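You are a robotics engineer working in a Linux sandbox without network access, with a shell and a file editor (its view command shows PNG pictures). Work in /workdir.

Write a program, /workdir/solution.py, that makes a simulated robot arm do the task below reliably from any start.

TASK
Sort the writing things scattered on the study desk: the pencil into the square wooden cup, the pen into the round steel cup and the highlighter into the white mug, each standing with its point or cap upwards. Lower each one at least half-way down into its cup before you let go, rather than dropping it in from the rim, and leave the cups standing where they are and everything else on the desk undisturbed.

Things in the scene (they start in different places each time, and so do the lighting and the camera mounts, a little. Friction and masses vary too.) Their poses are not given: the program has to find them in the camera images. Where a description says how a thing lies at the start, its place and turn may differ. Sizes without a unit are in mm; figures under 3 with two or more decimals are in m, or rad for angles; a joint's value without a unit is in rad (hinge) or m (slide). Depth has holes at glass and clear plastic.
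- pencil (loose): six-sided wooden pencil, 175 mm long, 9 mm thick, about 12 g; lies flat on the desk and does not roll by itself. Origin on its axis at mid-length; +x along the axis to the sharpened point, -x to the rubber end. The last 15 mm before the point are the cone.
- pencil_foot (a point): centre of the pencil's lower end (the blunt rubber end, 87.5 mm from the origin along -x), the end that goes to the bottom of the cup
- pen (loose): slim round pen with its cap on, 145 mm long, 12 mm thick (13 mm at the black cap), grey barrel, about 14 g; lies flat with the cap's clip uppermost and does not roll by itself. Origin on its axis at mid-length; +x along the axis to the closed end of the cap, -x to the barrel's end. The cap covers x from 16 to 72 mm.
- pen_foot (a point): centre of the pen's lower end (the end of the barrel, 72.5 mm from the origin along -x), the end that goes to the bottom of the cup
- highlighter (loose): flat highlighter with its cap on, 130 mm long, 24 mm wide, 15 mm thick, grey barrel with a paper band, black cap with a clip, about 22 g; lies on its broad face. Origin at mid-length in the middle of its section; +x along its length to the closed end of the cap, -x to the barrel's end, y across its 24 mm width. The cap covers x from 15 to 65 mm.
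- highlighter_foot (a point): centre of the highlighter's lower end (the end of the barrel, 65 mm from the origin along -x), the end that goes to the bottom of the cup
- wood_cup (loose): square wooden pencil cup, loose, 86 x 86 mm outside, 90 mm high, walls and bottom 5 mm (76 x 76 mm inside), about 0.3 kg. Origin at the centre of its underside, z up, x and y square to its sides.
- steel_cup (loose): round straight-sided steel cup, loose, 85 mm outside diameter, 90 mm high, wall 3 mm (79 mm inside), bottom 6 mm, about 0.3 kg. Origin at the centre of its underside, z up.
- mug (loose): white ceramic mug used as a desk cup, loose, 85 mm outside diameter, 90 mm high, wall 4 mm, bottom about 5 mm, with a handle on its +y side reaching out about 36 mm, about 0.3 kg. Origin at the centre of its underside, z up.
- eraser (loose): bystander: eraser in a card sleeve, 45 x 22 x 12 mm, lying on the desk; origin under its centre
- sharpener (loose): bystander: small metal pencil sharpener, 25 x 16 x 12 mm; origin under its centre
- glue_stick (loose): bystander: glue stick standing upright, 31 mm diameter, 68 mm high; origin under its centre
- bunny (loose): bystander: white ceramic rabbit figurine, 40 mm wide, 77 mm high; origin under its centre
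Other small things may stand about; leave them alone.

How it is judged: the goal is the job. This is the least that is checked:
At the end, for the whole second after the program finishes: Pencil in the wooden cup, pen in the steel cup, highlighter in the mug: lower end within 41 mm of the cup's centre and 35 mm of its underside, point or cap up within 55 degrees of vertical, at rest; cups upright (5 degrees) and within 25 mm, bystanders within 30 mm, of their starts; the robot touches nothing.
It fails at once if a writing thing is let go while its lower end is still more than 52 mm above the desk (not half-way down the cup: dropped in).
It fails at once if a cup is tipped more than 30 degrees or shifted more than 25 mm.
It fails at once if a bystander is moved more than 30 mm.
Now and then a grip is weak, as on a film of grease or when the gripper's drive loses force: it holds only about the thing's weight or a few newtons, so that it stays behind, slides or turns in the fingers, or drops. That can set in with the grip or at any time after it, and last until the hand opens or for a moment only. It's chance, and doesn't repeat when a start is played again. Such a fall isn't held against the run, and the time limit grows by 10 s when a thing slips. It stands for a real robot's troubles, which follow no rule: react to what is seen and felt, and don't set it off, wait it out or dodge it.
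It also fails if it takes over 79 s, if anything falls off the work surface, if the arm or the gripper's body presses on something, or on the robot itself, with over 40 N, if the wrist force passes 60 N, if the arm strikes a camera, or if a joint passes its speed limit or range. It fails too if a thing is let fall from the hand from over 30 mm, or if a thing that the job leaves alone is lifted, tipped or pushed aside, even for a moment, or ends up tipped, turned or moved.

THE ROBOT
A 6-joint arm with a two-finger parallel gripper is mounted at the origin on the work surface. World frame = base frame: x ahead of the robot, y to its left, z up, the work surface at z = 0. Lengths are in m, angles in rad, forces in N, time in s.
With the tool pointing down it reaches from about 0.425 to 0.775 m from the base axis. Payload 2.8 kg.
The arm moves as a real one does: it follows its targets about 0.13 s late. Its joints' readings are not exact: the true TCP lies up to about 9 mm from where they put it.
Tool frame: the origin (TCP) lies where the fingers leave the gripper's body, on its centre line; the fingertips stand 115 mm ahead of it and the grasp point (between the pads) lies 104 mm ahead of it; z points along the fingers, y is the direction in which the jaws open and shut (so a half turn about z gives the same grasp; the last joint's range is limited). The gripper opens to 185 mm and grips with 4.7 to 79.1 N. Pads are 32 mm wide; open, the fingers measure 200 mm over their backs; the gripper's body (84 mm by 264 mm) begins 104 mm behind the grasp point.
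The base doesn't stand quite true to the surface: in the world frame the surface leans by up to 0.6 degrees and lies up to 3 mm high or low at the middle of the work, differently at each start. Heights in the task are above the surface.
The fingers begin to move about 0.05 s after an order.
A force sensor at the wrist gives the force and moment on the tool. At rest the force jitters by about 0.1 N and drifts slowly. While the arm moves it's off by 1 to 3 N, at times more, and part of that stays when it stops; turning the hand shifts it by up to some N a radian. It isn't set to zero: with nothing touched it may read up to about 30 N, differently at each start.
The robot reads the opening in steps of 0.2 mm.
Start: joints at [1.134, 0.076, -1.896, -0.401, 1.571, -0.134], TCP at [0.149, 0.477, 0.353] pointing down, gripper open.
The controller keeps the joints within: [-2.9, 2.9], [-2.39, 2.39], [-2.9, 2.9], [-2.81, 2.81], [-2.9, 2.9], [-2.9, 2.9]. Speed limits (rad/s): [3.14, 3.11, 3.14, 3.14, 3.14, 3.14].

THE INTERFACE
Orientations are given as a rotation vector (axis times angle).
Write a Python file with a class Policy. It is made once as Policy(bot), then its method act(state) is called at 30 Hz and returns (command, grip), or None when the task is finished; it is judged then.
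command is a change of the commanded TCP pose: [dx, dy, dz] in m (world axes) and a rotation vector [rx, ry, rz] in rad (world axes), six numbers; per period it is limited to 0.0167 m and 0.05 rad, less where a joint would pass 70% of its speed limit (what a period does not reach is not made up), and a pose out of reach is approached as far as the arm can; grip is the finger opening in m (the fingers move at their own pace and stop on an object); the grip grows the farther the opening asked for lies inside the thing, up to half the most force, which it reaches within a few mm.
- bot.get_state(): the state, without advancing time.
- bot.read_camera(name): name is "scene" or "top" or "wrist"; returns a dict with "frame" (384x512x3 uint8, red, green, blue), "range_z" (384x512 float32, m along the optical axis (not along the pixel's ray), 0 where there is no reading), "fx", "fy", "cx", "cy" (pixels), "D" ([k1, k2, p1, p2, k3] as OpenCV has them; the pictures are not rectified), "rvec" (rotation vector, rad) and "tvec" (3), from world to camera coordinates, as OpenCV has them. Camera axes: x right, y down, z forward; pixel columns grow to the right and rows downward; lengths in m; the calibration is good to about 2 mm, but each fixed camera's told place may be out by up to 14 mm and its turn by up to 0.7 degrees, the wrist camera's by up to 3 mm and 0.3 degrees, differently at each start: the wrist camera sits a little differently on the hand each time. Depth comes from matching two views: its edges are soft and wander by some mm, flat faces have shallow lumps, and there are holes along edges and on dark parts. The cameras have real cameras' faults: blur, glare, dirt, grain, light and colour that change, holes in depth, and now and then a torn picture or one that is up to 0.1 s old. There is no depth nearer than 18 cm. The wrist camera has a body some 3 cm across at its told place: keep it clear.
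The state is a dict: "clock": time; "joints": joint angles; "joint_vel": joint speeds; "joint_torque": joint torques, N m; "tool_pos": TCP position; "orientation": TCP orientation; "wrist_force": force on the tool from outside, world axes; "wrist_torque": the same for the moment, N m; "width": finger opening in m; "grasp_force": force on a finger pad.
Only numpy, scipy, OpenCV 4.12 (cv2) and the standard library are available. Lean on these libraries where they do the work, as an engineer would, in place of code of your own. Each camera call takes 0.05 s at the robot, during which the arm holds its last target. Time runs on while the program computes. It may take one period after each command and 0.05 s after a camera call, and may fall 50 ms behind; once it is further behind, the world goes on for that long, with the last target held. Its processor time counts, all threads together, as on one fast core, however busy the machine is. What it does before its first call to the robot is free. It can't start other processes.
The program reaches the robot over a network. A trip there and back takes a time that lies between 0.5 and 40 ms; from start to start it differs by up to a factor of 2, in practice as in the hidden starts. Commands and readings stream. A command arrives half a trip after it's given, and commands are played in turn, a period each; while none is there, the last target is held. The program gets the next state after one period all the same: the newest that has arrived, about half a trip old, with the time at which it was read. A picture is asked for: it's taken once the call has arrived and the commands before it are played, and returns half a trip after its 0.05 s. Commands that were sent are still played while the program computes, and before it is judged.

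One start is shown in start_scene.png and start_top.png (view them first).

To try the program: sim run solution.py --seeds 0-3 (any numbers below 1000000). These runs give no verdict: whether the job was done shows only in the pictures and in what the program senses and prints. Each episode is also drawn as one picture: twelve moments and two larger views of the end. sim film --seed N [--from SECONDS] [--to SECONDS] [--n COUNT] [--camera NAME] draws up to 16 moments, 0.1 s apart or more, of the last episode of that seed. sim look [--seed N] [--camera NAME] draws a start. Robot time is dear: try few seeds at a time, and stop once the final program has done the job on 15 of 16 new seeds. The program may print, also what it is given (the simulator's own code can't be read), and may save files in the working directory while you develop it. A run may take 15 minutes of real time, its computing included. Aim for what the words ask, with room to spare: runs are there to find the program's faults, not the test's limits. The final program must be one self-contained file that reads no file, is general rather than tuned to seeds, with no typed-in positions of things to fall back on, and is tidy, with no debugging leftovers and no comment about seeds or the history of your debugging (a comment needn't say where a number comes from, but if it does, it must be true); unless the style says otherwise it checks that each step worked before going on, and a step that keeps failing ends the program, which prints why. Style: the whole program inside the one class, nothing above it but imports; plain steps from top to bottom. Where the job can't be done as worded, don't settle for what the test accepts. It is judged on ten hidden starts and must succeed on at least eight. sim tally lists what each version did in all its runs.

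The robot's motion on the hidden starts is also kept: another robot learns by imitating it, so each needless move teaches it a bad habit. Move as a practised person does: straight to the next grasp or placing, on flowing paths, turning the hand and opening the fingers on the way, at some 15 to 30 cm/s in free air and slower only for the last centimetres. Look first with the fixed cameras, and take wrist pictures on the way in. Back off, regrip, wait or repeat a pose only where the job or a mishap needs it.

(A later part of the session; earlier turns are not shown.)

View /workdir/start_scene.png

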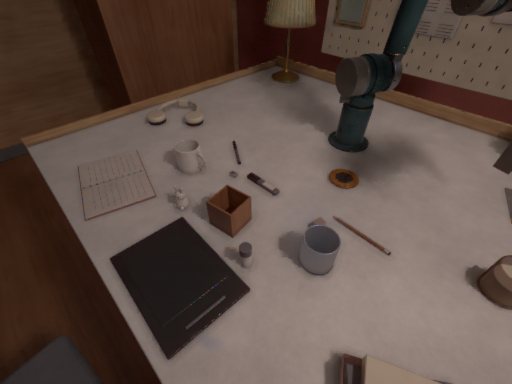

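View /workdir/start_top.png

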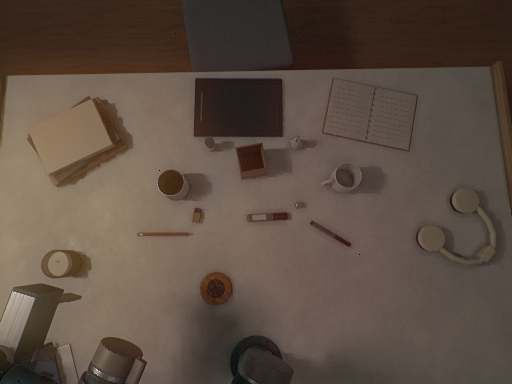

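```bash
cd /workdir; cat > solution.py <<'E'
import itertools

import cv2
import numpy as np
from scipy.interpolate import BSpline
from scipy.optimize import least_squares, linear_sum_assignment
from scipy.spatial.transform import Rotation


class Policy:
    """Stands the pencil, the pen and the highlighter in their cups.

    Each thing is pinched just above its middle with the hand leaning towards its cap, is swung
    nearly upright on the way to its cup, and is let go with its foot just over the cup's floor.

    A hand pose is (x, y, z, yaw, pitch): the point between the fingertips, the heading of the
    tool's x axis (the camera's side), and how far the fingers swing from straight down towards
    that heading. The jaws always open horizontally. The map of the desk is kept in the top
    camera's x and y, with heights above the desk.
    """

    # hold: from the foot to the pinch. gap: fingertips over the desk at the pinch.
    # looks: (from x, to x, half width, log brightness, log redness, height), against the desk.
    THINGS = {
        "pencil": dict(cup="wooden cup", length=.175, width=.009, thick=.009, hold=.100, gap=.0015,
                       looks=[(-.0875, -.082, .0045, -.9, .2, .007), (-.082, -.072, .0045, -.1, 0, .008),
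                              (-.072, .072, .0045, -.6, .55, .008), (.072, .085, .0025, -.3, .35, .005)]),
        "pen": dict(cup="steel cup", length=.145, width=.013, thick=.013, hold=.092, gap=.0025,
                    looks=[(-.0725, .016, .006, -.6, 0, .010), (.016, .0725, .0065, -1.1, 0, .012)]),
        "highlighter": dict(cup="mug", length=.130, width=.024, thick=.015, hold=.092, gap=.003,
                            looks=[(-.065, .015, .012, -.5, 0, .014), (-.050, -.005, .008, 0, 0, .015),
                                   (.015, .065, .012, -1.1, 0, .016)]),
    }
    CHANNEL_WEIGHT = np.float32([1, 1.3, 90])
    RIM, WALL, FLOOR = .090, .041, .006          # a cup's height, mid-wall radius and floor
    LEAN = np.radians(20)                        # of a thing as it goes into its cup
    FINGER = .115
    # The hand as boxes in the tool frame, from the fingertips: body, camera, wrist.
    HAND = np.array([[[0, 0, -.160], [.042, .132, .045]],
                     [[.086, -.014, -.210], [.018, .018, .018]],
                     [[0, 0, -.270], [.050, .050, .065]]])
    # The arm: shoulder height, upper arm, forearm, wrist link, its side offset, wrist to TCP.
    LINKS = (.2636, .3639, .2774, .2120, .0668, .1647)
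    # Joint ranges that keep the arm clear of itself and of its singular poses.
    JOINT_LOW = np.array([-2.8, -2.3, -2.72, -2.2, .35, -2.8])
    JOINT_HIGH = np.array([2.8, 2.3, -.45, 2.2, 2.79, 2.8])
    TRIES = 4

    class GiveUp(Exception):
        """A step that keeps failing."""

    def __init__(self, bot):
        self.bot = bot
        self.templates = {(name, cell): self.template(name, cell)
                          for name in self.THINGS for cell in (.003, .0015)}
        self.rays = {}
        self.offset = {name: np.zeros(2) for name in ("top", "scene", "wrist")}   # camera to map
        self.sightings = []                      # (place in the map, offset seen by the wrist camera)
        self.mount_error = np.zeros(3)
        self.desk = np.zeros(3)                  # z = desk . (x, y, 1), as the arm finds it
        self.lying, self.standing = {}, {}
        self.state = bot.get_state()
        self.position = np.array(self.state["tool_pos"])
        self.rotation = Rotation.from_rotvec(self.state["orientation"])
        axes = self.rotation.as_matrix()
        self.pose = np.r_[self.position + self.FINGER * axes[:, 2], np.arctan2(axes[1, 0], axes[0, 0]), 0]
        self.opening = self.state["width"]
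        self.steps = self.job()

    def act(self, state):
        self.state = state
        try:
            return next(self.steps, None)
        except self.GiveUp as reason:
            print(f"Stopped: {reason}")
            return None

    # ------------------------------------------------------------------ the job

    def job(self):
        self.survey()
        tries = dict.fromkeys(self.THINGS, 0)
        just_placed = None
        while self.lying:
            name, way = self.plan()
            tries[name] += 1
            if tries[name] > self.TRIES:
                raise self.GiveUp(f"the {name} is still not in its cup after {self.TRIES} tries")
            yield from self.approach(name, way)
            located = self.locate(name)
            if just_placed:
                self.confirm(just_placed)
                just_placed = None
            if located == "elsewhere":
                continue
            if located == "missing" or not (yield from self.pick(name, way)):
                yield from self.recover(name)
            elif not (yield from self.carry(name, way)) or not (yield from self.insert(name, way)):
                yield from self.recover(name)
            elif self.lying:
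                just_placed = name
            else:
                yield from self.withdraw()
                self.confirm(name)
        print("Done: every writing thing has been put in its cup.")

    def survey(self):
        """Finds the cups, the writing things and everything else from where the arm starts."""
        self.calibrate_mount()
        views = []
        for _ in range(3):
            top, scene = self.look("top"), self.look("scene")
            views += [top, scene]
            self.cups = self.find_cups(top, scene)
            if self.cups:
                self.lying = self.find_things(views, list(self.THINGS))
                if len(self.lying) == len(self.THINGS):
                    self.clutter = self.find_clutter(views)
                    return
        raise self.GiveUp("the three cups and the three writing things were not all found")

    def approach(self, name, way):
        """Goes to just above the thing, turning the hand and setting the fingers on the way."""
        goal = self.over(self.to_arm(self.pick_pose(name, way)))
        yield from self.travel(self.way_out(), [goal], opening=self.open_width(name))

    def locate(self, name):
        """Corrects the thing's place with a wrist picture: 'there', 'elsewhere' or 'missing'."""
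        known = self.lying[name]
        for _ in range(2):
            view = self.look("wrist")
            chart = self.chart([view], known["centre"], .15, .15, .0015, self.THINGS[name]["thick"] / 2)
            seen = self.match(chart, [name], known["centre"], known["heading"], np.arange(-6, 7, 2), .03)[name]
            if seen["score"] > .5:
                break
        else:
            return "missing"
        self.desk = view["plane"]
        moved = seen["centre"] - known["centre"]
        turned = abs(self.wrap(seen["heading"] - known["heading"])) > 1
        self.sightings.append((known["centre"], self.offset["wrist"] - moved))
        self.sight_cups(view, self.cups)
        self.offset["wrist"] = self.offset["wrist"] - moved
        known.update(heading=seen["heading"], support=seen["support"])
        return "elsewhere" if turned else "there"

    def pick(self, name, way):
        """Comes down around the thing and closes on it."""
        thing = self.THINGS[name]
        goal = self.to_arm(self.pick_pose(name, way))
        if (yield from self.move([goal + [0, 0, .04, 0, 0], goal], .20, .5, self.touch_guard())):
            yield from self.ease_off(thing["gap"])
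            if self.pose[2] - goal[2] > thing["thick"] / 2:
                print(f"The fingers met something above the {name}.")
                return False
        self.opening = 0
        yield from self.wait(1.2, lambda: self.state["grasp_force"] > 15 or self.dropped(name))
        if self.dropped(name) or self.state["width"] > thing["width"] + .006:
            print(f"The fingers did not close on the {name}.")
            return False
        self.foot, self.axis = self.held_pose(name, way)
        return True

    def carry(self, name, way):
        """Lifts the thing and swings it upright on the way to just above its cup."""
        self.lying.pop(name)
        self.aim_at(name)
        goal = self.to_arm(self.place_pose(name, way, self.foot, self.axis, above=True))
        lift = self.pose + [0, 0, .10, 0, 0]
        if (yield from self.travel([lift], [goal], carried=name)):
            print(f"The {name} slipped out of the fingers.")
            return False
        return True

    def insert(self, name, way):
        """Checks how the thing sits in the hand, lowers it to the cup's floor and lets go."""
        for _ in range(self.TRIES):
            view = self.look("wrist")
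            self.sight_cups(view, [self.THINGS[name]["cup"]])
            self.aim_at(name)
            if not (self.measure_hold(name, view) or self.measure_hold(name, self.look("scene"))):
                if self.dropped(name):
                    return False
                print(f"The {name} is hidden behind the hand: turning the hand to see it.")
                upright = np.r_[self.pose[:2], max(self.pose[2], .25), self.pose[3], 0]
                yield from self.move([upright])
                yield from self.wait(.2)
                continue
            above, goal = (self.to_arm(self.place_pose(name, way, self.foot, self.axis, flag))
                           for flag in (True, False))
            if np.abs((above - self.pose) * [1, 1, .5, .1, .1]).max() > .025:
                print(f"The {name} has shifted in the fingers: lining it up again.")
                above[2] = max(above[2], self.pose[2])
                yield from self.move([above], stop=lambda: self.dropped(name))
                yield from self.wait(.1)
                continue
            touched = self.touch_guard()
            stopped = yield from self.move([above, (above + goal) / 2, goal], .20, .45,
                                           lambda: touched() or self.dropped(name))
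            if self.dropped(name):
                print(f"The {name} slipped out of the fingers.")
                return False
            if stopped:
                yield from self.ease_off(.002)
            if self.pose[2] - goal[2] < .015:
                break
            print(f"The {name} caught on its cup: lifting it clear.")
            yield from self.move([above])
        else:
            raise self.GiveUp(f"the {name} could not be lowered into its cup")
        yield from self.wait(.07)
        self.opening = self.state["width"] + .014
        yield from self.wait(1, lambda: self.state["width"] > self.opening - .008)
        if self.state["grasp_force"] > 5:
            raise self.GiveUp(f"the fingers did not let go of the {name}")
        self.standing[name] = self.rest_points(name, way)
        return True

    def withdraw(self):
        """Backs the fingers away from the cup."""
        out = self.way_out()
        yield from self.move(out + [out[-1] + [0, 0, .04, 0, 0]])
        yield from self.wait(.2)

    def confirm(self, name):
        """Makes sure the thing stands in its cup; if it lies on the desk, it is to be done again."""
        views = []
        for camera in ("scene", "top", "wrist", "scene"):
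            views.append(self.look(camera))
            if self.stands_in_cup(name, views[-1]):
                return
        found = self.find_things(views, [name])
        if found:
            print(f"The {name} did not stay in its cup.")
            self.lying.update(found)
            self.standing.pop(name)
        else:
            print(f"The {name} went into its cup, but the cameras cannot see it there.")

    def recover(self, name):
        """Finds a thing that got away: from where the hand is, then with the arm out of the way."""
        self.lying.pop(name, None)
        bearing = np.arctan2(self.pose[1], self.pose[0])
        self.opening = self.open_width(name)
        for turn in (0, -.7, .7):
            if turn:
                aside = bearing + turn * np.sign(bearing)
                goal = np.r_[.48 * np.cos(aside), .48 * np.sin(aside), .28, bearing, 0]
            else:
                goal = np.r_[self.pose[:2], min(self.pose[2] + .10, .25), self.pose[3:]]
            yield from self.move([goal])
            yield from self.wait(.25)
            views = [self.look(camera) for camera in ("wrist", "scene", "top")]
            found = self.find_things(views, [name])
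            if found:
                self.lying.update(found)
                return
            if any(self.stands_in_cup(name, view) for view in views):
                print(f"The {name} has come to stand in its cup.")
                self.standing[name] = np.vstack([self.rest_points(name, dict(azimuth=azimuth))
                                                 for azimuth in np.arange(8) * np.pi / 4])
                return
        raise self.GiveUp(f"the {name} is neither on the desk nor standing in its cup")

    def dropped(self, name):
        return self.state["width"] < self.THINGS[name]["thick"] / 2

    def touch_guard(self):
        """A test for whether the hand has met something since now."""
        before = self.state["wrist_force"][2]
        return lambda: self.state["wrist_force"][2] - before > 6

    # ------------------------------------------------------------------ planning

    def plan(self):
        """Chooses the order, the grasps and the sides to come to the cups from; gives the first."""
        options = {name: self.options(name) for name in self.lying}
        best = (np.inf, None, None)
        clashes = {(a, b): self.clash_cost(options[a], options[b])
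                   for a, b in itertools.permutations(options, 2)}
        for order in itertools.permutations(options):
            index = dict(zip(order, np.ix_(*(range(len(options[name]["cost"])) for name in order))))
            total = self.travel_cost(self.pose, options[order[0]]["pick"][index[order[0]]])
            for name in order:
                total = total + options[name]["cost"][index[name]]
            for a, b in zip(order, order[1:]):
                total = total + self.travel_cost(options[a]["place"][index[a]], options[b]["pick"][index[b]])
            for a, b in itertools.combinations(order, 2):
                total = total + clashes[a, b][index[a], index[b]]
            if total.min() < best[0]:
                best = (total.min(), order[0], np.unravel_index(total.argmin(), total.shape)[0])
        cost, name, choice = best
        if name is None:
            raise self.GiveUp("what already stands in the cups blocks every way to go on")
        return name, {key: value[choice] for key, value in options[name]["ways"].items()}

    def options(self, name):
        """The best ways to handle one thing, with their costs in seconds."""
        thing = self.THINGS[name]
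        cup = self.cups[thing["cup"]]
        # In the square cup the pencil must lean square to a wall, or its foot ends up in a corner.
        azimuths = cup["yaw"] + np.arange(4) * np.pi / 2 if cup["square"] else np.arange(18) * np.pi / 9
        grasps = np.array(list(itertools.product((1, -1), np.radians([0, 8, 16, 24]), (0, .015, .03))))
        grasp = dict(side=grasps[:, 0], tilt=grasps[:, 1], extra=grasps[:, 2])
        others = [self.axis_points(other) for other in self.lying if other != name]
        obstacles = np.vstack([self.obstacles(), *others])
        pick = self.pick_pose(name, grasp)
        near = obstacles[np.linalg.norm(obstacles[:, :2] - pick[0, :2], axis=1) < .25]
        # The camera sees how a thing is held best from the side of its foot.
        cost = 1.5 * (grasp["side"] < 0) + 4 * (grasp["tilt"] - .28) ** 2 + 30 * grasp["extra"]
        cost += self.joint_cost(pick) + self.joint_cost(self.over(pick))
        cost += self.room_cost(self.clearance(pick, near, self.HAND), .020)
        cost += self.room_cost(self.clearance(pick, near, self.fingers(self.open_width(name))), .008)
        keep = np.argsort(cost)[:10]
        which, azimuth = (grid.ravel() for grid in np.meshgrid(keep, azimuths))
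        ways = {key: value[which] for key, value in grasp.items()} | dict(azimuth=azimuth)
        pick, cost = pick[which], cost[which]
        place, above = (self.place_pose(name, ways, *self.held_pose(name, ways), flag) for flag in (False, True))
        cost += self.joint_cost(place) + self.joint_cost(above) + self.travel_cost(pick, place)
        cost += self.room_cost(self.clearance(place, obstacles[obstacles[:, 2] > .06], self.HAND), .030)
        keep = np.argsort(cost)[:min(40, np.isfinite(cost).sum())]
        if not len(keep):
            raise self.GiveUp(f"the {name} or its cup is out of the hand's reach")
        ways = {key: value[keep] for key, value in ways.items()}
        return dict(ways=ways, cost=cost[keep], pick=pick[keep], place=place[keep],
                    rest=self.rest_points(name, ways))

    def clash_cost(self, first, later):
        """What it costs to handle a later thing with the first one standing in its cup."""
        room = np.minimum(*(self.distance(later[key], first["rest"].reshape(-1, 3), self.HAND)
                            for key in ("pick", "place")))
        return self.room_cost(room.reshape(len(room), len(first["rest"]), -1).min(axis=2).T, .040)

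    @staticmethod
    def room_cost(room, wanted):
        return np.where(room > wanted / 8, 8 * np.maximum(1 - room / wanted, 0) ** 2, np.inf)

    def joint_cost(self, poses):
        joints = self.joints(poses)
        spare = np.minimum(joints - self.JOINT_LOW, self.JOINT_HIGH - joints)
        return np.where((spare > 0).all(axis=-1),
                        20 * (np.maximum(.2 - spare[..., :5], 0) ** 2).sum(axis=-1), np.inf)

    @staticmethod
    def travel_cost(start, goal):
        step = goal - start
        shift, turn = np.linalg.norm(step[..., :3], axis=-1) / .27, np.linalg.norm(step[..., 3:], axis=-1) / 1.3
        return np.maximum(shift, turn) + .3 * (shift + turn)

    def open_width(self, name):
        return self.THINGS[name]["width"] + .022

    def pick_pose(self, name, way):
        """The pinch, in the map. Side 1 has the camera towards the foot, side -1 towards the cap."""
        thing, lying = self.THINGS[name], self.lying[name]
        along = thing["hold"] + way["extra"] - thing["length"] / 2
        heading = lying["heading"]
        return self.unwind(np.stack([
            lying["centre"][0] + along * np.cos(heading), lying["centre"][1] + along * np.sin(heading),
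            lying["support"] + thing["gap"] + .016 * np.sin(way["tilt"]),
            heading + np.pi * (way["side"] > 0), way["side"] * way["tilt"]], axis=-1))

    def held_pose(self, name, way):
        """The foot, and the direction from foot to cap, in the tool frame right after the pinch."""
        thing = self.THINGS[name]
        axes = self.axes(0 * way["tilt"], way["side"] * way["tilt"])
        rise = thing["thick"] / 2 - thing["gap"] - .016 * np.sin(way["tilt"])
        axis = -np.asarray(way["side"])[..., None] * axes[..., 0, :]
        foot = np.asarray(rise)[..., None] * axes[..., 2, :] - np.asarray(thing["hold"] + way["extra"])[..., None] * axis
        return foot, axis

    def place_pose(self, name, way, foot, axis, above):
        """The hand's pose, in the map, with the foot over the cup's mouth or just over its floor.

        The hand is on the side given by the azimuth, and the thing leans away from it.
        """
        thing, azimuth = self.THINGS[name], way["azimuth"]
        centre = self.cups[thing["cup"]]["centre"]
        yaw = azimuth + np.pi * (way["side"] < 0)
        pitch = self.wrap(np.pi / 2 + way["side"] * self.LEAN - np.arctan2(-axis[..., 2], axis[..., 0]))
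        aside, height = (.004, self.RIM + .035) if above else (.017, self.FLOOR + .005 + thing["thick"] / 5)
        target = np.stack([centre[0] + aside * np.cos(azimuth), centre[1] + aside * np.sin(azimuth),
                           height + 0 * azimuth], axis=-1)
        tips = target - np.einsum("...ij,...j->...i", self.axes(yaw, pitch), foot)
        tips[..., 2] = np.maximum(tips[..., 2], self.RIM)
        return self.unwind(np.concatenate([tips, np.stack([yaw, pitch], axis=-1)], axis=-1))

    def rest_points(self, name, way):
        """Points on the part of a thing that will stick out of its cup, leaning little or fully."""
        thing = self.THINGS[name]
        centre = self.cups[thing["cup"]]["centre"]
        lean, length = np.radians([30, 39, 39]), thing["length"] * np.array([1, 1, .8])
        aside = np.array([.017, .033, .033]) - length * np.sin(lean)
        azimuth = np.asarray(way["azimuth"])[..., None]
        return np.stack([centre[0] + aside * np.cos(azimuth), centre[1] + aside * np.sin(azimuth),
                         .012 + length * np.cos(lean) + 0 * azimuth], axis=-1)

    def axis_points(self, name):
        thing, lying = self.THINGS[name], self.lying[name]
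        along = np.linspace(-.5, .5, 15)[:, None] * thing["length"]
        return np.r_[lying["centre"], thing["thick"]] + along * [np.cos(lying["heading"]), np.sin(lying["heading"]), 0]

    def obstacles(self):
        return np.vstack([self.clutter, *self.standing.values()])

    def over(self, pose):
        """Where the wrist camera gets a good look at what is to be pinched at this pose."""
        back = pose.copy()
        back[..., :3] -= self.axes(pose[..., 3], pose[..., 4]) @ [.02, 0, .11]
        return back

    def way_out(self):
        """The first bend of a path that starts with the fingers at a cup."""
        if self.pose[2] > .13 or abs(self.pose[4]) < .5:
            return []
        back = -.07 * self.axes(*self.pose[3:])[:, 2] + [0, 0, .04]
        return [self.pose + np.r_[back, 0, 0]]

    def aim_at(self, name):
        """Sets the offset between map and arm from the wrist camera's sightings near a thing's cup."""
        places, offsets = map(np.array, zip(*self.sightings))
        apart = np.linalg.norm(places - self.cups[self.THINGS[name]["cup"]]["centre"], axis=1)
        weights = .7 ** np.arange(len(apart))[::-1] / (apart + .06) ** 2
        self.offset["wrist"] = np.average(offsets, axis=0, weights=weights)

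    def to_arm(self, pose):
        xy = pose[:2] - self.offset["wrist"]
        return np.r_[xy, pose[2] + self.desk @ np.r_[xy, 1], pose[3:]]

    def to_map(self, poses):
        mapped = np.array(poses)
        mapped[..., 2] -= mapped[..., :2] @ self.desk[:2] + self.desk[2]
        mapped[..., :2] += self.offset["wrist"]
        return mapped

    # ------------------------------------------------------------------ geometry of hand and arm

    @staticmethod
    def wrap(angle):
        return (angle + np.pi) % (2 * np.pi) - np.pi

    @staticmethod
    def axes(yaw, pitch):
        """The tool's rotation matrices."""
        angles = np.stack([yaw, -pitch, np.pi + 0 * yaw], axis=-1)
        return Rotation.from_euler("ZYX", angles).as_matrix()

    def joints(self, poses):
        """Inverse kinematics, elbow up; the elbow comes out straight where a pose is out of reach."""
        shoulder, upper, fore, link, side, flange = self.LINKS
        x, y, z = np.moveaxis(self.axes(poses[..., 3], poses[..., 4]), -1, 0)
        wrist = poses[..., :3] - (self.FINGER + flange) * z
        radius = np.maximum(np.hypot(wrist[..., 0], wrist[..., 1]), side)
        base = np.arctan2(wrist[..., 1], wrist[..., 0]) - np.arcsin(side / radius)
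        across = np.stack([-np.sin(base), np.cos(base), 0 * base], axis=-1)
        along = np.cross(z, across)
        slope = np.arctan2(along[..., 0] * np.cos(base) + along[..., 1] * np.sin(base), along[..., 2])
        out = np.sqrt(radius ** 2 - side ** 2) - link * np.sin(slope)
        up = wrist[..., 2] - shoulder - link * np.cos(slope)
        bend = np.arccos(np.clip((out ** 2 + up ** 2 - upper ** 2 - fore ** 2) / (2 * upper * fore), -1, 1))
        lift = np.arctan2(out, up) - np.arctan2(fore * np.sin(bend), upper + fore * np.cos(bend))
        return np.stack([base, lift, -bend, slope - lift - bend, np.arccos(-(z * across).sum(axis=-1)),
                         np.arctan2(-(y * along).sum(axis=-1), (x * along).sum(axis=-1))], axis=-1)

    def unwind(self, poses):
        """Picks the whole number of turns in the yaw that suits the last joint's range."""
        base = self.joints(poses)[..., 0]
        poses[..., 3] = base + self.wrap(poses[..., 3] - base)
        return poses

    @staticmethod
    def fingers(opening):
        return np.array([[[0, 0, -.020], [.017, opening / 2 + .008, .020]],
                         [[0, 0, -.078], [.020, opening / 2 + .016, .038]]])

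    def distance(self, poses, points, boxes):
        """From each point to the nearest of the boxes, for the hand at each pose."""
        local = ((points - poses[:, None, :3]) @ self.axes(poses[:, 3], poses[:, 4])).astype(np.float32)
        gaps = (np.maximum(np.abs(local - centre) - half, 0) for centre, half in np.float32(boxes))
        return np.sqrt(np.min([np.einsum("ijk,ijk->ij", gap, gap) for gap in gaps], axis=0))

    def clearance(self, poses, points, boxes):
        return self.distance(poses, points, boxes).min(axis=1, initial=1)

    # ------------------------------------------------------------------ motion

    def curve(self, points, count):
        """A smooth path from the commanded pose to the last point, drawn towards the others."""
        points = np.array([self.pose, *points])
        degree = min(3, len(points) - 1)
        knots = np.r_[[0] * degree, np.linspace(0, 1, len(points) - degree + 1), [1] * degree]
        return BSpline(knots, points, degree)(np.linspace(0, 1, count))

    def travel(self, first, last, opening=None, carried=None):
        """Crosses the desk on the lowest arc that clears everything; True if the load is lost."""
        start, goal = (first or [self.pose])[-1], last[0]
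        obstacles = self.obstacles()
        obstacles = obstacles[obstacles[:, 2] > .04]
        boxes = np.vstack([self.HAND, self.fingers(self.opening if opening is None else opening)])
        for rise in np.arange(0, .2, .025):
            middle = [start + share * (goal - start) for share in (.25, .75)]
            for point in middle:
                point[2] = max(point[2], goal[2]) + rise
            points = first + middle + last
            path = self.to_map(self.curve(points, 30))
            room = self.clearance(path, obstacles, boxes)
            if carried:
                # Leave room for the thing both as it is held and hanging, should it swing down.
                reach = self.axes(path[:, 3], path[:, 4]) @ self.foot
                hanging = np.array([0, 0, -np.linalg.norm(self.foot)])
                for foot in (path[:, :3] + reach, path[:, :3] + hanging):
                    gaps = foot[:, None] - obstacles
                    gaps[..., 2] = np.maximum(gaps[..., 2], 0)
                    room = np.minimum(room, np.linalg.norm(gaps, axis=2).min(axis=1))
            share = np.linspace(0, 1, len(room))
            wanted = np.minimum(.028, np.minimum(room[0] + .12 * np.maximum(share - .2, 0) - .02,
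                                                 room[-1] + .05 * (1 - share) - .005))
            if (room >= wanted).all():
                break
        stop = (lambda: self.dropped(carried)) if carried else None
        return (yield from self.move(points, stop=stop, opening=opening, coast=True))

    def move(self, points, speed=.28, settle=.4, stop=None, opening=None, coast=False):
        """Follows a curve with smooth starting and stopping; True if the stop test cut it short."""
        path = self.curve(points, 150)
        twist = np.unwrap(self.joints(path)[:, 5])
        path[:, 3] += twist - np.clip(twist, -2.87, 2.87)
        tcp = path[:, :3] - self.FINGER * self.axes(path[:, 3], path[:, 4])[:, :, 2]
        rates = [(path[:, :3], speed), (tcp, .36), (path[:, 3:], 1.4), (np.unwrap(self.joints(path), axis=0), 2.0)]
        times = np.array([np.linalg.norm(np.diff(values, axis=0), axis=1) / limit for values, limit in rates[:3]]
                         + [np.abs(np.diff(rates[3][0], axis=0)).max(axis=1) / rates[3][1]])
        progress = np.r_[0, np.cumsum(np.linalg.norm(times, ord=8, axis=0) + 1e-9)]
        duration = max(progress[-1] + (.3 + settle) / 2, .35)
        clock = np.arange(.5, np.ceil(duration * 30)) / 30
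        pace = (np.sin(np.minimum(clock / .3, 1) * np.pi / 2)
                * np.sin(np.minimum(clock[::-1] / settle, 1) * np.pi / 2)) ** 2
        ticks = np.cumsum(pace) / pace.sum() * progress[-1]
        poses = np.column_stack([np.interp(ticks, progress, column) for column in path.T])
        for count, pose in enumerate(poses):
            if opening is not None and (opening < self.opening - .03 or count > len(poses) / 3):
                self.opening = opening
            step = pose - self.pose
            if stop and stop():
                for share in (.8, .6, .4, .2) if coast else ():
                    yield self.command(self.pose + share * step)
                return True
            yield self.command(pose)
        return False

    def ease_off(self, gap):
        """Takes the pressure off after a touch, to just above where the hand was stopped."""
        touch = self.state["tool_pos"][2] + self.FINGER * self.axes(*self.pose[3:])[2, 2]
        while self.pose[2] < touch + gap - 1e-6:
            yield self.command(self.pose + [0, 0, min(touch + gap - self.pose[2], .012), 0, 0])
        yield from self.wait(.15)

    def wait(self, seconds, until=lambda: False):
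        for _ in range(round(seconds * 30)):
            if until():
                return
            yield self.command(self.pose)

    def command(self, pose):
        axes = self.axes(*pose[3:])
        position, rotation = pose[:3] - self.FINGER * axes[:, 2], Rotation.from_matrix(axes)
        change = np.r_[position - self.position, (rotation * self.rotation.inv()).as_rotvec()]
        self.pose, self.position, self.rotation = pose, position, rotation
        return change, self.opening

    # ------------------------------------------------------------------ seeing

    def look(self, camera):
        """Takes a picture and gives each pixel its place in the map and its height over the desk."""
        shot = self.bot.read_camera(camera)
        lens = np.array([[shot["fx"], 0, shot["cx"]], [0, shot["fy"], shot["cy"]], [0, 0, 1]])
        depth = shot["range_z"]
        if camera not in self.rays:
            flat = cv2.initInverseRectificationMap(lens, np.array(shot["D"]), None, np.eye(3),
                                                   depth.shape[::-1], cv2.CV_32FC1)
            self.rays[camera] = np.dstack([*flat, np.ones_like(depth)])
        turn = Rotation.from_rotvec(np.ravel(shot["rvec"])).as_matrix()
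        eye = -turn.T @ np.ravel(shot["tvec"])
        view = dict(camera=camera, frame=shot["frame"], lens=lens, distortion=np.array(shot["D"]),
                    turn=turn, valid=depth > 0, local=self.rays[camera] * depth[..., None])
        if camera == "wrist":
            # The hand's pose at the moment of the picture follows from the camera's own.
            if "mount" not in self.rays:
                state = self.bot.get_state()
                tool = Rotation.from_rotvec(state["orientation"]).as_matrix()
                self.rays["mount"] = turn @ tool, (eye - state["tool_pos"]) @ tool - [0, 0, self.FINGER]
            mount_turn, mount_eye = self.rays["mount"]
            view["to_tool"] = np.c_[mount_turn.T, mount_eye - self.mount_error]
            eye = eye - turn.T @ mount_turn @ self.mount_error
        view["eye"] = eye
        sample = view["local"][::4, ::4][view["valid"][::4, ::4]] @ turn + eye
        view["plane"] = self.fit_desk(sample, self.desk if camera == "wrist" else np.zeros(3))
        self.place_view(view)
        return view

    def place_view(self, view):
        level = np.eye(3)
        level[2, :2] = -view["plane"][:2]
        origin = level @ view["eye"] + np.r_[self.offset[view["camera"]], -view["plane"][2]]
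        view["to_map"] = np.c_[level @ view["turn"].T, origin]
        view["points"] = cv2.transform(view["local"], view["to_map"])
        view["points"][~view["valid"]] = -1

    @staticmethod
    def fit_desk(points, guess):
        """The plane of the bare desk within the arm's reach."""
        radius = np.hypot(points[:, 0], points[:, 1])
        points = points[(radius > .2) & (radius < .75)]
        rows = np.c_[points[:, :2], np.ones(len(points))]
        error = points[:, 2] - rows @ guess
        if (np.abs(error) < .03).sum() < 300:
            return guess
        plane = guess + [0, 0, np.median(error[np.abs(error) < .03])]
        for band in (.010, .005, .003, .002):
            near = np.abs(points[:, 2] - rows @ plane) < band
            plane = np.linalg.lstsq(rows[near], points[near, 2], rcond=None)[0]
        return plane

    def calibrate_mount(self):
        """Finds how far the wrist camera sits from its told place, from where it sees the open pads."""
        half = self.state["width"] / 2
        for _ in range(3):
            view = self.look("wrist")
            points = cv2.transform(view["local"], view["to_tool"])[view["valid"]]
            points = points[(np.abs(points[:, 0]) < .03) & (np.abs(points[:, 2] + .007) < .015)]
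            errors = []
            for side in (-1, 1):
                pad = points[np.abs(points[:, 1] - side * half) < .006]
                if len(pad) > 300:
                    y = np.median(pad[:, 1])
                    pad = pad[np.abs(pad[:, 1] - y) < .0015]
                    x = np.mean(np.percentile(pad[:, 0], [5, 95]))
                    z = np.percentile(pad[np.abs(pad[:, 0] - x) < .011, 2], 93)
                    errors.append([x, y - side * half, z + .0045])
            if len(errors) == 2 and np.abs(np.subtract(*errors)).max() < .002:
                self.mount_error = np.mean(errors, axis=0)
                return
        print("The pads are not seen clearly: using the wrist camera's told place.")

    def fit_cup(self, view, centre, yaw, square):
        """Fits a cup's wall near a guess; None if too little of it is seen."""
        points = view["points"][::2, ::2] if view["camera"] == "wrist" else view["points"]
        wall = cv2.inRange(points, (centre[0] - .07, centre[1] - .07, .035), (centre[0] + .07, centre[1] + .07, .097))
        points = points[wall > 0][:, :2].astype(float)
        if len(points) < 60:
            return None
        points = points[::len(points) // 300 + 1]

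        def errors(guess):
            z = (points - guess[:2]) @ [1, 1j] * np.exp(-1j * guess[2])
            return (np.maximum(np.abs(z.real), np.abs(z.imag)) if square else np.abs(z)) - self.WALL

        fit = least_squares(errors, np.r_[centre, yaw], loss="cauchy", f_scale=.003, x_scale=[1, 1, 20],
                            max_nfev=15, ftol=1e-3)
        good = np.abs(fit.fun) < .004
        bearings = np.angle((points[good] - fit.x[:2]) @ [1, 1j])
        cover = np.count_nonzero(np.histogram(bearings, 12, (-np.pi, np.pi))[0] > 1) / 12
        if good.mean() < .5 or cover < .55:
            return None
        return dict(centre=fit.x[:2], yaw=fit.x[2], square=square, misfit=fit.cost / len(points))

    def sight_cups(self, view, names):
        """Notes how far from their places in the map the wrist camera sees these cups."""
        for name in names:
            cup = self.cups[name]
            seen = self.fit_cup(view, cup["centre"], cup["yaw"], cup["square"])
            if seen:
                self.sightings.append((cup["centre"], self.offset["wrist"] + cup["centre"] - seen["centre"]))

    def find_cups(self, top, scene):
        """Finds three hollow rims of a cup's size, names them, and lines the scene camera up by them."""
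        cell, corner = .004, np.array([0, -.8])
        points = top["points"].reshape(-1, 3)
        points = points[(points[:, 2] > .05) & (points[:, 2] < .11)]
        grid = np.histogram2d(*((points[:, :2] - corner) / cell).T, bins=(np.arange(226), np.arange(401)))[0]
        radius = np.hypot(*np.mgrid[-18:19, -18:19]) * cell
        ring, rest = np.abs(radius - .043) < .008, (radius < .026) | (np.abs(radius - .067) < .005)
        score = cv2.filter2D(np.float32(grid > 0), -1, np.float32(ring / ring.sum() - rest / rest.sum()))
        reach = np.hypot(*(np.mgrid[:225, :400] * cell + corner[:, None, None]))
        score[(reach < .35) | (reach > .8)] = 0
        found = []
        for _ in range(5):
            peak = cv2.minMaxLoc(score)[3]
            cv2.circle(score, peak, 20, 0, -1)
            guess = corner + (np.array(peak[::-1]) + .5) * cell
            fits = [self.fit_cup(top, guess, yaw, square) for yaw, square in ((0, False), (0, True), (.8, True))]
            if any(fits):
                found.append(fits)
            if len(found) == 3:
                break
        else:
            return None
        # The wooden cup is the squarest; of the round ones the mug is the brighter.
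        squares = [min(filter(None, fits[1:]), key=lambda fit: fit["misfit"], default=None) for fits in found]
        squareness = [(fits[0]["misfit"] if fits[0] else 1) / (square["misfit"] if square else 1)
                      for fits, square in zip(found, squares)]
        wooden = int(np.argmax(squareness))
        rounds = [fits[0] for number, fits in enumerate(found) if number != wooden]
        if not squares[wooden] or not all(rounds):
            return None
        rounds.sort(key=lambda cup: self.brightness(top, cup["centre"]) * self.brightness(scene, cup["centre"]))
        cups = {"wooden cup": squares[wooden], "steel cup": rounds[0], "mug": rounds[1]}
        seen = [(cup, self.fit_cup(scene, cup["centre"], cup["yaw"], cup["square"])) for cup in cups.values()]
        shifts = [cup["centre"] - fit["centre"] for cup, fit in seen if fit]
        if not shifts:
            return None
        self.offset["scene"] = self.offset["scene"] + np.mean(shifts, axis=0)
        self.place_view(scene)
        return cups

    @staticmethod
    def brightness(view, centre):
        """Of the cup at this place, against the desk around it."""
        grey = cv2.cvtColor(view["frame"], cv2.COLOR_RGB2GRAY)
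        cup, desk = (cv2.mean(grey, cv2.inRange(view["points"], (centre[0] - reach, centre[1] - reach, low),
                                                (centre[0] + reach, centre[1] + reach, high)))[0]
                     for reach, low, high in ((.055, .02, .1), (.12, -.004, .004)))
        return (cup + 1) / (desk + 1)

    def chart(self, views, centre, half_x, half_y, cell, height=.006):
        """Merges views into a plan of brightness, redness and height, each against its surroundings."""
        size = (round(2 * half_x / cell), round(2 * half_y / cell))
        corner = np.asarray(centre) - [half_x, half_y]
        total, count = np.zeros((2, size[1], size[0], 3), np.float32)
        ground, ground_count = np.zeros((2, size[1], size[0]), np.float32)
        for view in views:
            to_camera = np.linalg.solve(view["to_map"][:, :3], np.c_[
                [cell, 0, 0], [0, cell, 0], np.r_[corner, height] - view["to_map"][:, 3]])
            grid = cv2.initUndistortRectifyMap(view["lens"], view["distortion"], None, np.linalg.inv(to_camera),
                                               size, cv2.CV_32FC1)
            heights = np.ascontiguousarray(view["points"][..., 2])
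            hidden = np.uint8(heights > .032)
            if view["camera"] == "wrist":
                self.mask_hand(view, hidden)
            hidden = cv2.dilate(hidden, np.ones((5, 5), np.uint8))
            shown = cv2.remap(1 - hidden, *grid, cv2.INTER_NEAREST) > 0
            heights = cv2.remap(heights, *grid, cv2.INTER_NEAREST)
            colour = np.log(np.float32(cv2.remap(view["frame"], *grid, cv2.INTER_LINEAR)) + 6)
            layers = np.dstack([cv2.transform(colour, np.float32([[1 / 3, 1 / 3, 1 / 3], [1, 0, -1]])), heights])
            known = np.dstack([shown, shown, shown & (heights > -.02)])
            around = self.surroundings(layers, known, cell)
            total += np.where(known, layers - around, 0)
            count += known
            ground += around[..., 2] * known[..., 2]
            ground_count += known[..., 2]
        values = np.clip(total / np.maximum(count, 1) * self.CHANNEL_WEIGHT, -1.3, 1.6)
        return dict(values=values, known=np.float32(count > 0), corner=corner, cell=cell,
                    ground=ground / np.maximum(ground_count, 1))

    @staticmethod
    def surroundings(layers, known, cell):
        """Each layer's median over some 8 cm."""
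        skip = round(.006 / cell)
        small, seen = layers[::skip, ::skip], known[::skip, ::skip]
        usual = np.float32([np.median(small[..., k][seen[..., k]]) if seen[..., k].any() else 0 for k in range(3)])
        scale = np.float32([60, 100, 4000])
        coded = np.uint8(np.clip(np.where(seen, small - usual, 0) * scale + 128.5, 0, 255))
        median = (np.float32(cv2.medianBlur(coded, 13)) - 128) / scale + usual
        return cv2.resize(median, layers.shape[1::-1])

    def mask_hand(self, view, mask):
        """Marks the fingers and the gripper's body in a wrist picture."""
        half = self.state["width"] / 2
        boxes = [((-.019, .019), (side * (half - .001), side * (half + .012)), (-.11, .001)) for side in (-1, 1)]
        boxes += [((-.022, .022), (side * half, side * (half + .022)), (-.11, -.06)) for side in (-1, 1)]
        boxes += [((0, .046), (-.07, .05), (-.14, -.113))]
        for box in boxes:
            corners = (np.array(list(itertools.product(*box))) - view["to_tool"][:, 3]) @ view["to_tool"][:, :3]
            pixels = corners @ view["lens"].T
            cv2.fillConvexPoly(mask, cv2.convexHull(np.int32(pixels[:, :2] / pixels[:, 2:])), 1)

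    def template(self, name, cell):
        """How a thing looks in a chart, lying along x, with some bare desk around it."""
        thing, fine = self.THINGS[name], 6
        half = (round((thing["length"] / 2 + .009) / cell), round(.021 / cell))
        x, y = np.meshgrid(*(((np.arange((2 * n + 1) * fine) + .5) / fine - n - .5) * cell for n in half))
        image = np.zeros((*x.shape, 3), np.float32)
        for start, end, width, *values in thing["looks"]:
            image[(x >= start) & (x < end) & (np.abs(y) < width)] = values
        image = cv2.resize(image, None, fx=1 / fine, fy=1 / fine, interpolation=cv2.INTER_AREA)
        return cv2.GaussianBlur(image, (0, 0), .7) * self.CHANNEL_WEIGHT

    def match(self, chart, names, centre, heading, turns, slack):
        """The best fit of each thing, either way round, near a place and heading in a chart."""
        cell = chart["cell"]
        half = np.array([round((.097 + slack) / cell), round((.021 + slack) / cell)])
        best = {name: dict(score=0) for name in names}
        for angle in heading + np.radians(turns):
            turn = np.array([[np.cos(angle), -np.sin(angle)], [np.sin(angle), np.cos(angle)]])
            warp = np.c_[turn, (centre - chart["corner"]) / cell - turn @ half]
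            values, known = (cv2.warpAffine(chart[key], warp, tuple(2 * half + 1),
                                            flags=cv2.INTER_LINEAR | cv2.WARP_INVERSE_MAP) for key in ("values", "known"))
            for name, reverse in itertools.product(names, (0, 1)):
                template = self.templates[name, cell]
                template = cv2.flip(template, 1) if reverse else template
                whole = (template ** 2).sum()
                shown = cv2.matchTemplate(known, template ** 2, cv2.TM_CCORR)
                fit = cv2.matchTemplate(values, template, cv2.TM_CCORR) / np.sqrt(np.maximum(shown, .4 * whole))
                _, peak, _, (column, row) = cv2.minMaxLoc(fit)
                if peak > best[name].get("peak", 0):
                    rows, columns = template.shape[:2]
                    window = np.s_[row:row + rows, column:column + columns]
                    relief = (values[window][..., 2] * template[..., 2]).sum() / (
                        (known[window][..., 2] * template[..., 2] ** 2).sum() + 1e-6)
                    place = centre + cell * turn @ (np.array([column + columns // 2, row + rows // 2]) - half)
                    score = peak / (np.linalg.norm(values[window]) + 1e-6) * np.clip(relief / .55, 0, 1)
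                    best[name] = dict(peak=peak, score=score, centre=place, heading=self.wrap(angle + np.pi * reverse))
        for fit in best.values():
            if fit["score"]:
                ground = cv2.getRectSubPix(chart["ground"], (1, 1), tuple((fit["centre"] - chart["corner"]) / cell)).item()
                fit["support"] = ground if ground > .003 else 0.
        return best

    def find_things(self, views, names):
        """Searches the desk for writing things lying flat; gives those of the named that it finds."""
        chart = self.chart(views, (.48, 0), .36, .66, .003)
        evidence = cv2.resize(chart["values"] @ np.float32([-.5, .4, 1]), None, fx=.5, fy=.5,
                              interpolation=cv2.INTER_AREA)
        x, y = np.meshgrid(*[np.arange(-12, 13) * .006] * 2)
        angles = np.arange(18) * np.pi / 18
        ridges = []
        for angle in angles:
            along, across = x * np.cos(angle) + y * np.sin(angle), y * np.cos(angle) - x * np.sin(angle)
            core, flank = (np.exp(-((np.abs(across) - at) / .006) ** 2) * (np.abs(along) < .068) for at in (0, .024))
            ridges.append(cv2.filter2D(evidence, -1, np.float32(core / core.sum() - flank / flank.sum())))
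        ridge, direction = np.max(ridges, axis=0), np.argmax(ridges, axis=0)
        kinds = [name for name in self.THINGS if name not in self.standing or name in names]
        fits = []
        for _ in range(6):
            column, row = cv2.minMaxLoc(ridge)[3]
            angle = angles[direction[row, column]]
            reach = np.array([np.cos(angle), np.sin(angle)]) * 13
            cv2.line(ridge, np.int32((column, row) - reach), np.int32((column, row) + reach), 0, 9)
            centre = chart["corner"] + (np.array([column, row]) + .25) * .006
            fits.append(self.match(chart, kinds, centre, angle, (-6, -3, 0, 3, 6), .03))
        scores = np.array([[fit[name]["score"] for fit in fits] for name in kinds])
        chosen = zip(*linear_sum_assignment(np.maximum(scores, .45), maximize=True))
        return {kinds[row]: fits[column][kinds[row]] for row, column in chosen
                if kinds[row] in names and scores[row, column] > .55}

    def find_clutter(self, views):
        """The top of everything but the writing things, as points about a centimetre apart."""
        cell, tops = .008, []
        for view in views[-2:]:
            heights = cv2.medianBlur(np.ascontiguousarray(view["points"][..., 2]), 3)
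            keep = (heights > .007) & (heights < .2) & view["valid"]
            tops.append(np.c_[view["points"][keep][:, :2], np.minimum(heights[keep], view["points"][keep][:, 2])])
        points = tops[0][np.argsort(-tops[0][:, 2])]
        reach = np.hypot(points[:, 0], points[:, 1])
        points = points[(reach > .25) & (reach < .85) & (points[:, 0] > .2) & (points[:, 2] > .007)]
        points = points[np.unique(np.floor(points[:, :2] / cell) @ [1000, 1], return_index=True)[1]]
        for name in self.lying:
            apart = np.linalg.norm(points[:, None, :2] - self.axis_points(name)[:, :2], axis=2).min(axis=1)
            points = points[(apart > self.THINGS[name]["width"] / 2 + .012) | (points[:, 2] > .03)]
        return points

    def measure_hold(self, name, view):
        """Updates the foot and axis in the tool frame from what sticks out of the fingers."""
        thing, wrist = self.THINGS[name], view["camera"] == "wrist"
        keep = view["points"][..., 2] > self.RIM + .008
        pose = self.to_map(self.pose)
        axes = self.axes(*pose[3:])
        if wrist:
            points, eye = view["local"][keep] @ view["to_tool"][:, :3].T + view["to_tool"][:, 3], view["to_tool"][:, 3]
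        else:
            points, eye = (view["points"][keep] - pose[:3]) @ axes, (view["to_map"][:, 3] - pose[:3]) @ axes
        margin = .004 if wrist else .010
        free = (points[:, 2] > margin) | ((np.abs(points[:, 0]) > .017 + margin) & (points[:, 2] > -.08))
        points = points[free & (np.abs(points[:, 1]) < thing["width"] / 2 + margin)]
        sight = points - eye
        points = points + sight / np.linalg.norm(sight, axis=1, keepdims=True) * thing["thick"] * .4
        pinch = self.foot - (self.foot @ self.axis) * self.axis
        spokes = (points - pinch) @ [1, 0, 1j]
        spokes = spokes[np.abs(spokes) < thing["length"] - .01]
        if len(spokes) < (60 if wrist else 20):
            return False
        turned = spokes * np.exp(-1j * np.radians(np.arange(0, 360, 4)))[:, None]
        on_line = (np.abs(turned.imag) < .007) & (turned.real > 0)
        spokes = spokes[on_line[on_line.sum(axis=1).argmax()]]
        angle = np.angle(spokes.sum())
        reach = np.percentile(np.abs(spokes), 98) + .001
        out = np.array([np.cos(angle), 0, np.sin(angle)])
        if len(spokes) < (50 if wrist else 15) or reach < .025:
            return False
        if (axes @ out)[2] < 0:
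            if reach < thing["hold"] - .025:
                return False
            self.foot, self.axis = pinch + reach * out, -out
            return True
        # Only the short upper end shows: enough to tell whether the thing has stayed as it was.
        expected = self.foot + thing["length"] * self.axis
        return np.linalg.norm(pinch + reach * out - expected) < .009

    def stands_in_cup(self, name, view):
        """Whether something other than the hand sticks up out of the thing's cup."""
        x, y = self.cups[self.THINGS[name]["cup"]]["centre"]
        box = cv2.inRange(view["points"], (x - .07, y - .07, self.RIM + .011), (x + .07, y + .07, .15))
        points = view["points"][box > 0]
        hand = np.vstack([self.HAND, self.fingers(self.state["width"])])
        return (self.distance(self.to_map(self.pose)[None], points, hand) > .02).sum() >= 6
E
cat > dev/off.py <<'E'
import sys,time;sys.path.insert(0,'.')
from u import *
cv2.setNumThreads(1)
from solution import Policy
class Bot:
    def __init__(s,f): s.st,s.d=pickle.load(open(f,'rb'));s.k={}
    def get_state(s): return s.st
    def read_camera(s,n):
        L=[c for m,c in s.d if m==n];s.k[n]=s.k.get(n,-1)+1;return L[s.k[n]%len(L)]
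if __name__=='__main__':
  import glob
  T=[]
  for i in range(len(glob.glob('data/fix/s*'))):
    b=Bot(f'data/fix/s{i}.pkl');p=Policy(b);t=time.process_time()
    try: p.survey()
    except Policy.GiveUp as e: print(i,e,p.cups and 1,p.lying.keys())
    t1=time.process_time()
    try: n,w=p.plan()
    except Exception as e: n,w=repr(e),{}
    t2=time.process_time()
    print(i,b.k,'%.2f %.2f'%(t1-t,t2-t1),np.round(p.mount_error*1e3,1),np.round(p.offset['scene']*1e3),{k:round(float(v['score']),2) for k,v in p.lying.items()},len(getattr(p,'clutter',[])),n,np.array(list(w.values())))
    v=p.look('top');im=cv2.resize(v['frame'][...,::-1],None,fx=2,fy=2,interpolation=cv2.INTER_CUBIC);im=cv2.convertScaleAbs(im,alpha=130/im.mean())
    def px(P):
        q=np.linalg.solve(v['to_map'][:,:3],np.array(P)-v['to_map'][:,3]);q=v['lens']@q;return tuple(int(a) for a in q[:2]/q[2]*2+1)
    for k,c in (p.cups or{}).items():
        cv2.putText(im,k[0],px([*c['centre'],.09]),0,.7,(0,255,0),2)
        if c['square']:cv2.line(im,px([*c['centre'],.09]),px([*(c['centre']+.06*np.array([np.cos(c['yaw']),np.sin(c['yaw'])])),.09]),(0,255,0))
    for k,c in p.lying.items():
        a=p.axis_points(k);cv2.circle(im,px(a[0]),3,(255,0,0),1);cv2.circle(im,px(a[-1]),3,(0,0,255),1);cv2.putText(im,k[:6],tuple(np.add(px(a[7]),(0,25)).tolist()),0,.4,(0,90,0),1)
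    T.append(im[240:540,270:770])
  for j in range(0,len(T),16): cv2.imwrite(f'm{j//16}.png',np.vstack([np.hstack(T[j+i*4:j+i*4+4]) for i in range(4)]))
E
OMP_NUM_THREADS=1 python3 dev/off.py
```

View /workdir/m0.png

```text
0 {'wrist': 0, 'top': 0, 'scene': 0} 0.47 0.00 [ 0.5  0.3 -0.6] [15.  3.] {'pencil': 0.65, 'pen': 0.92, 'highlighter': 0.91} 1655 GiveUp("the pencil or its cup is out of the hand's reach") []
1 {'wrist': 0, 'top': 0, 'scene': 0} 0.46 0.02 [ 0.6 -2.4 -0.6] [-19.  19.] {'pencil': 0.86, 'pen': 0.87, 'highlighter': 0.97} 1469 highlighter [-1.      0.4189  0.      3.4907]
2 {'wrist': 0, 'top': 0, 'scene': 0} 0.46 0.02 [-0.4  0.3 -0.1] [ 13. -10.] {'pencil': 0.91, 'pen': 0.86, 'highlighter': 0.94} 1453 pen [1.     0.     0.     1.3963]
3 {'wrist': 0, 'top': 0, 'scene': 0} 0.47 0.02 [ 2.3 -0.3 -0.9] [ -3. -12.] {'pencil': 0.87, 'pen': 0.81, 'highlighter': 0.94} 1599 pen [1.     0.2793 0.     1.7453]
4 {'wrist': 0, 'top': 0, 'scene': 0} 0.47 0.02 [ 3.4 -0.4  1.4] [-1.  3.] {'pencil': 0.87, 'pen': 0.89, 'highlighter': 0.88} 1653 highlighter [-1.      0.2793  0.      2.0944]
5 {'wrist': 0, 'top': 0, 'scene': 0} 0.48 0.02 [4.5 0.5 0.9] [-9.  1.] {'pencil': 0.8, 'pen': 0.93, 'highlighter': 0.91} 1364 highlighter [1.     0.1396 0.     1.3963]
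6 {'wrist': 0, 'top': 0, 'scene': 0} 0.48 0.02 [ 2.   0.6 -2.3] [-14.  -6.] {'pencil': 0.84, 'pen': 0.89, 'highlighter': 0.94} 1459 highlighter [1.     0.2793 0.     5.236 ]
7 {'wrist': 0, 'top': 0, 'scene': 0} 0.48 0.02 [ 2.2 -1.  -1.3] [ 10. -11.] {'pencil': 0.8, 'pen': 0.91, 'highlighter': 0.94} 1572 pen [1.     0.2793 0.     4.8869]
8 {'wrist': 0, 'top': 0, 'scene': 0} 0.48 0.02 [ 1.3 -1.1 -0.1] [-11.  -8.] {'pencil': 0.89, 'pen': 0.88, 'highlighter': 0.93} 1457 highlighter [1.     0.2793 0.     1.3963]
9 {'wrist': 0, 'top': 0, 'scene': 0} 0.49 0.02 [ 2.4  1.  -0.3] [18. -1.] {'pencil': 0.86, 'pen': 0.85, 'highlighter': 0.96} 1434 highlighter [1.     0.2793 0.     5.5851]
10 {'wrist': 0, 'top': 0, 'scene': 0} 0.45 0.02 [ 0.3 -2.3  1.5] [-1. -7.] {'pencil': 0.86, 'pen': 0.93, 'highlighter': 0.94} 1746 pen [1.     0.2793 0.     5.236 ]
11 {'wrist': 0, 'top': 0, 'scene': 0} 0.44 0.02 [0.3 0.9 0.3] [-13.   5.] {'pencil': 0.81, 'pen': 0.93, 'highlighter': 0.93} 1558 highlighter [1.     0.4189 0.     1.3963]
12 {'wrist': 0, 'top': 0, 'scene': 0} 0.45 0.02 [ 2.9 -0.8 -1.3] [-2.  6.] {'pencil': 0.84, 'pen': 0.92, 'highlighter': 0.96} 1686 pen [1.     0.1396 0.     1.7453]
13 {'wrist': 0, 'top': 0, 'scene': 0} 0.45 0.02 [ 2.4  1.4 -0.7] [21.  9.] {'pencil': 0.81, 'pen': 0.92, 'highlighter': 0.94} 1539 pen [1.     0.1396 0.     5.236 ]
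14 {'wrist': 0, 'top': 0, 'scene': 0} 0.46 0.02 [ 1.1  0.3 -0.4] [-3.  4.] {'pencil': 0.86, 'pen': 0.93, 'highlighter': 0.95} 1801 pencil [1.     0.4189 0.     4.6246]
15 {'wrist': 0, 'top': 0, 'scene': 0} 0.46 0.02 [ 2.9 -3.3 -2.3] [5. 4.] {'pencil': 0.85, 'pen': 0.87, 'highlighter': 0.94} 1585 highlighter [1.     0.4189 0.03   4.8869]
```

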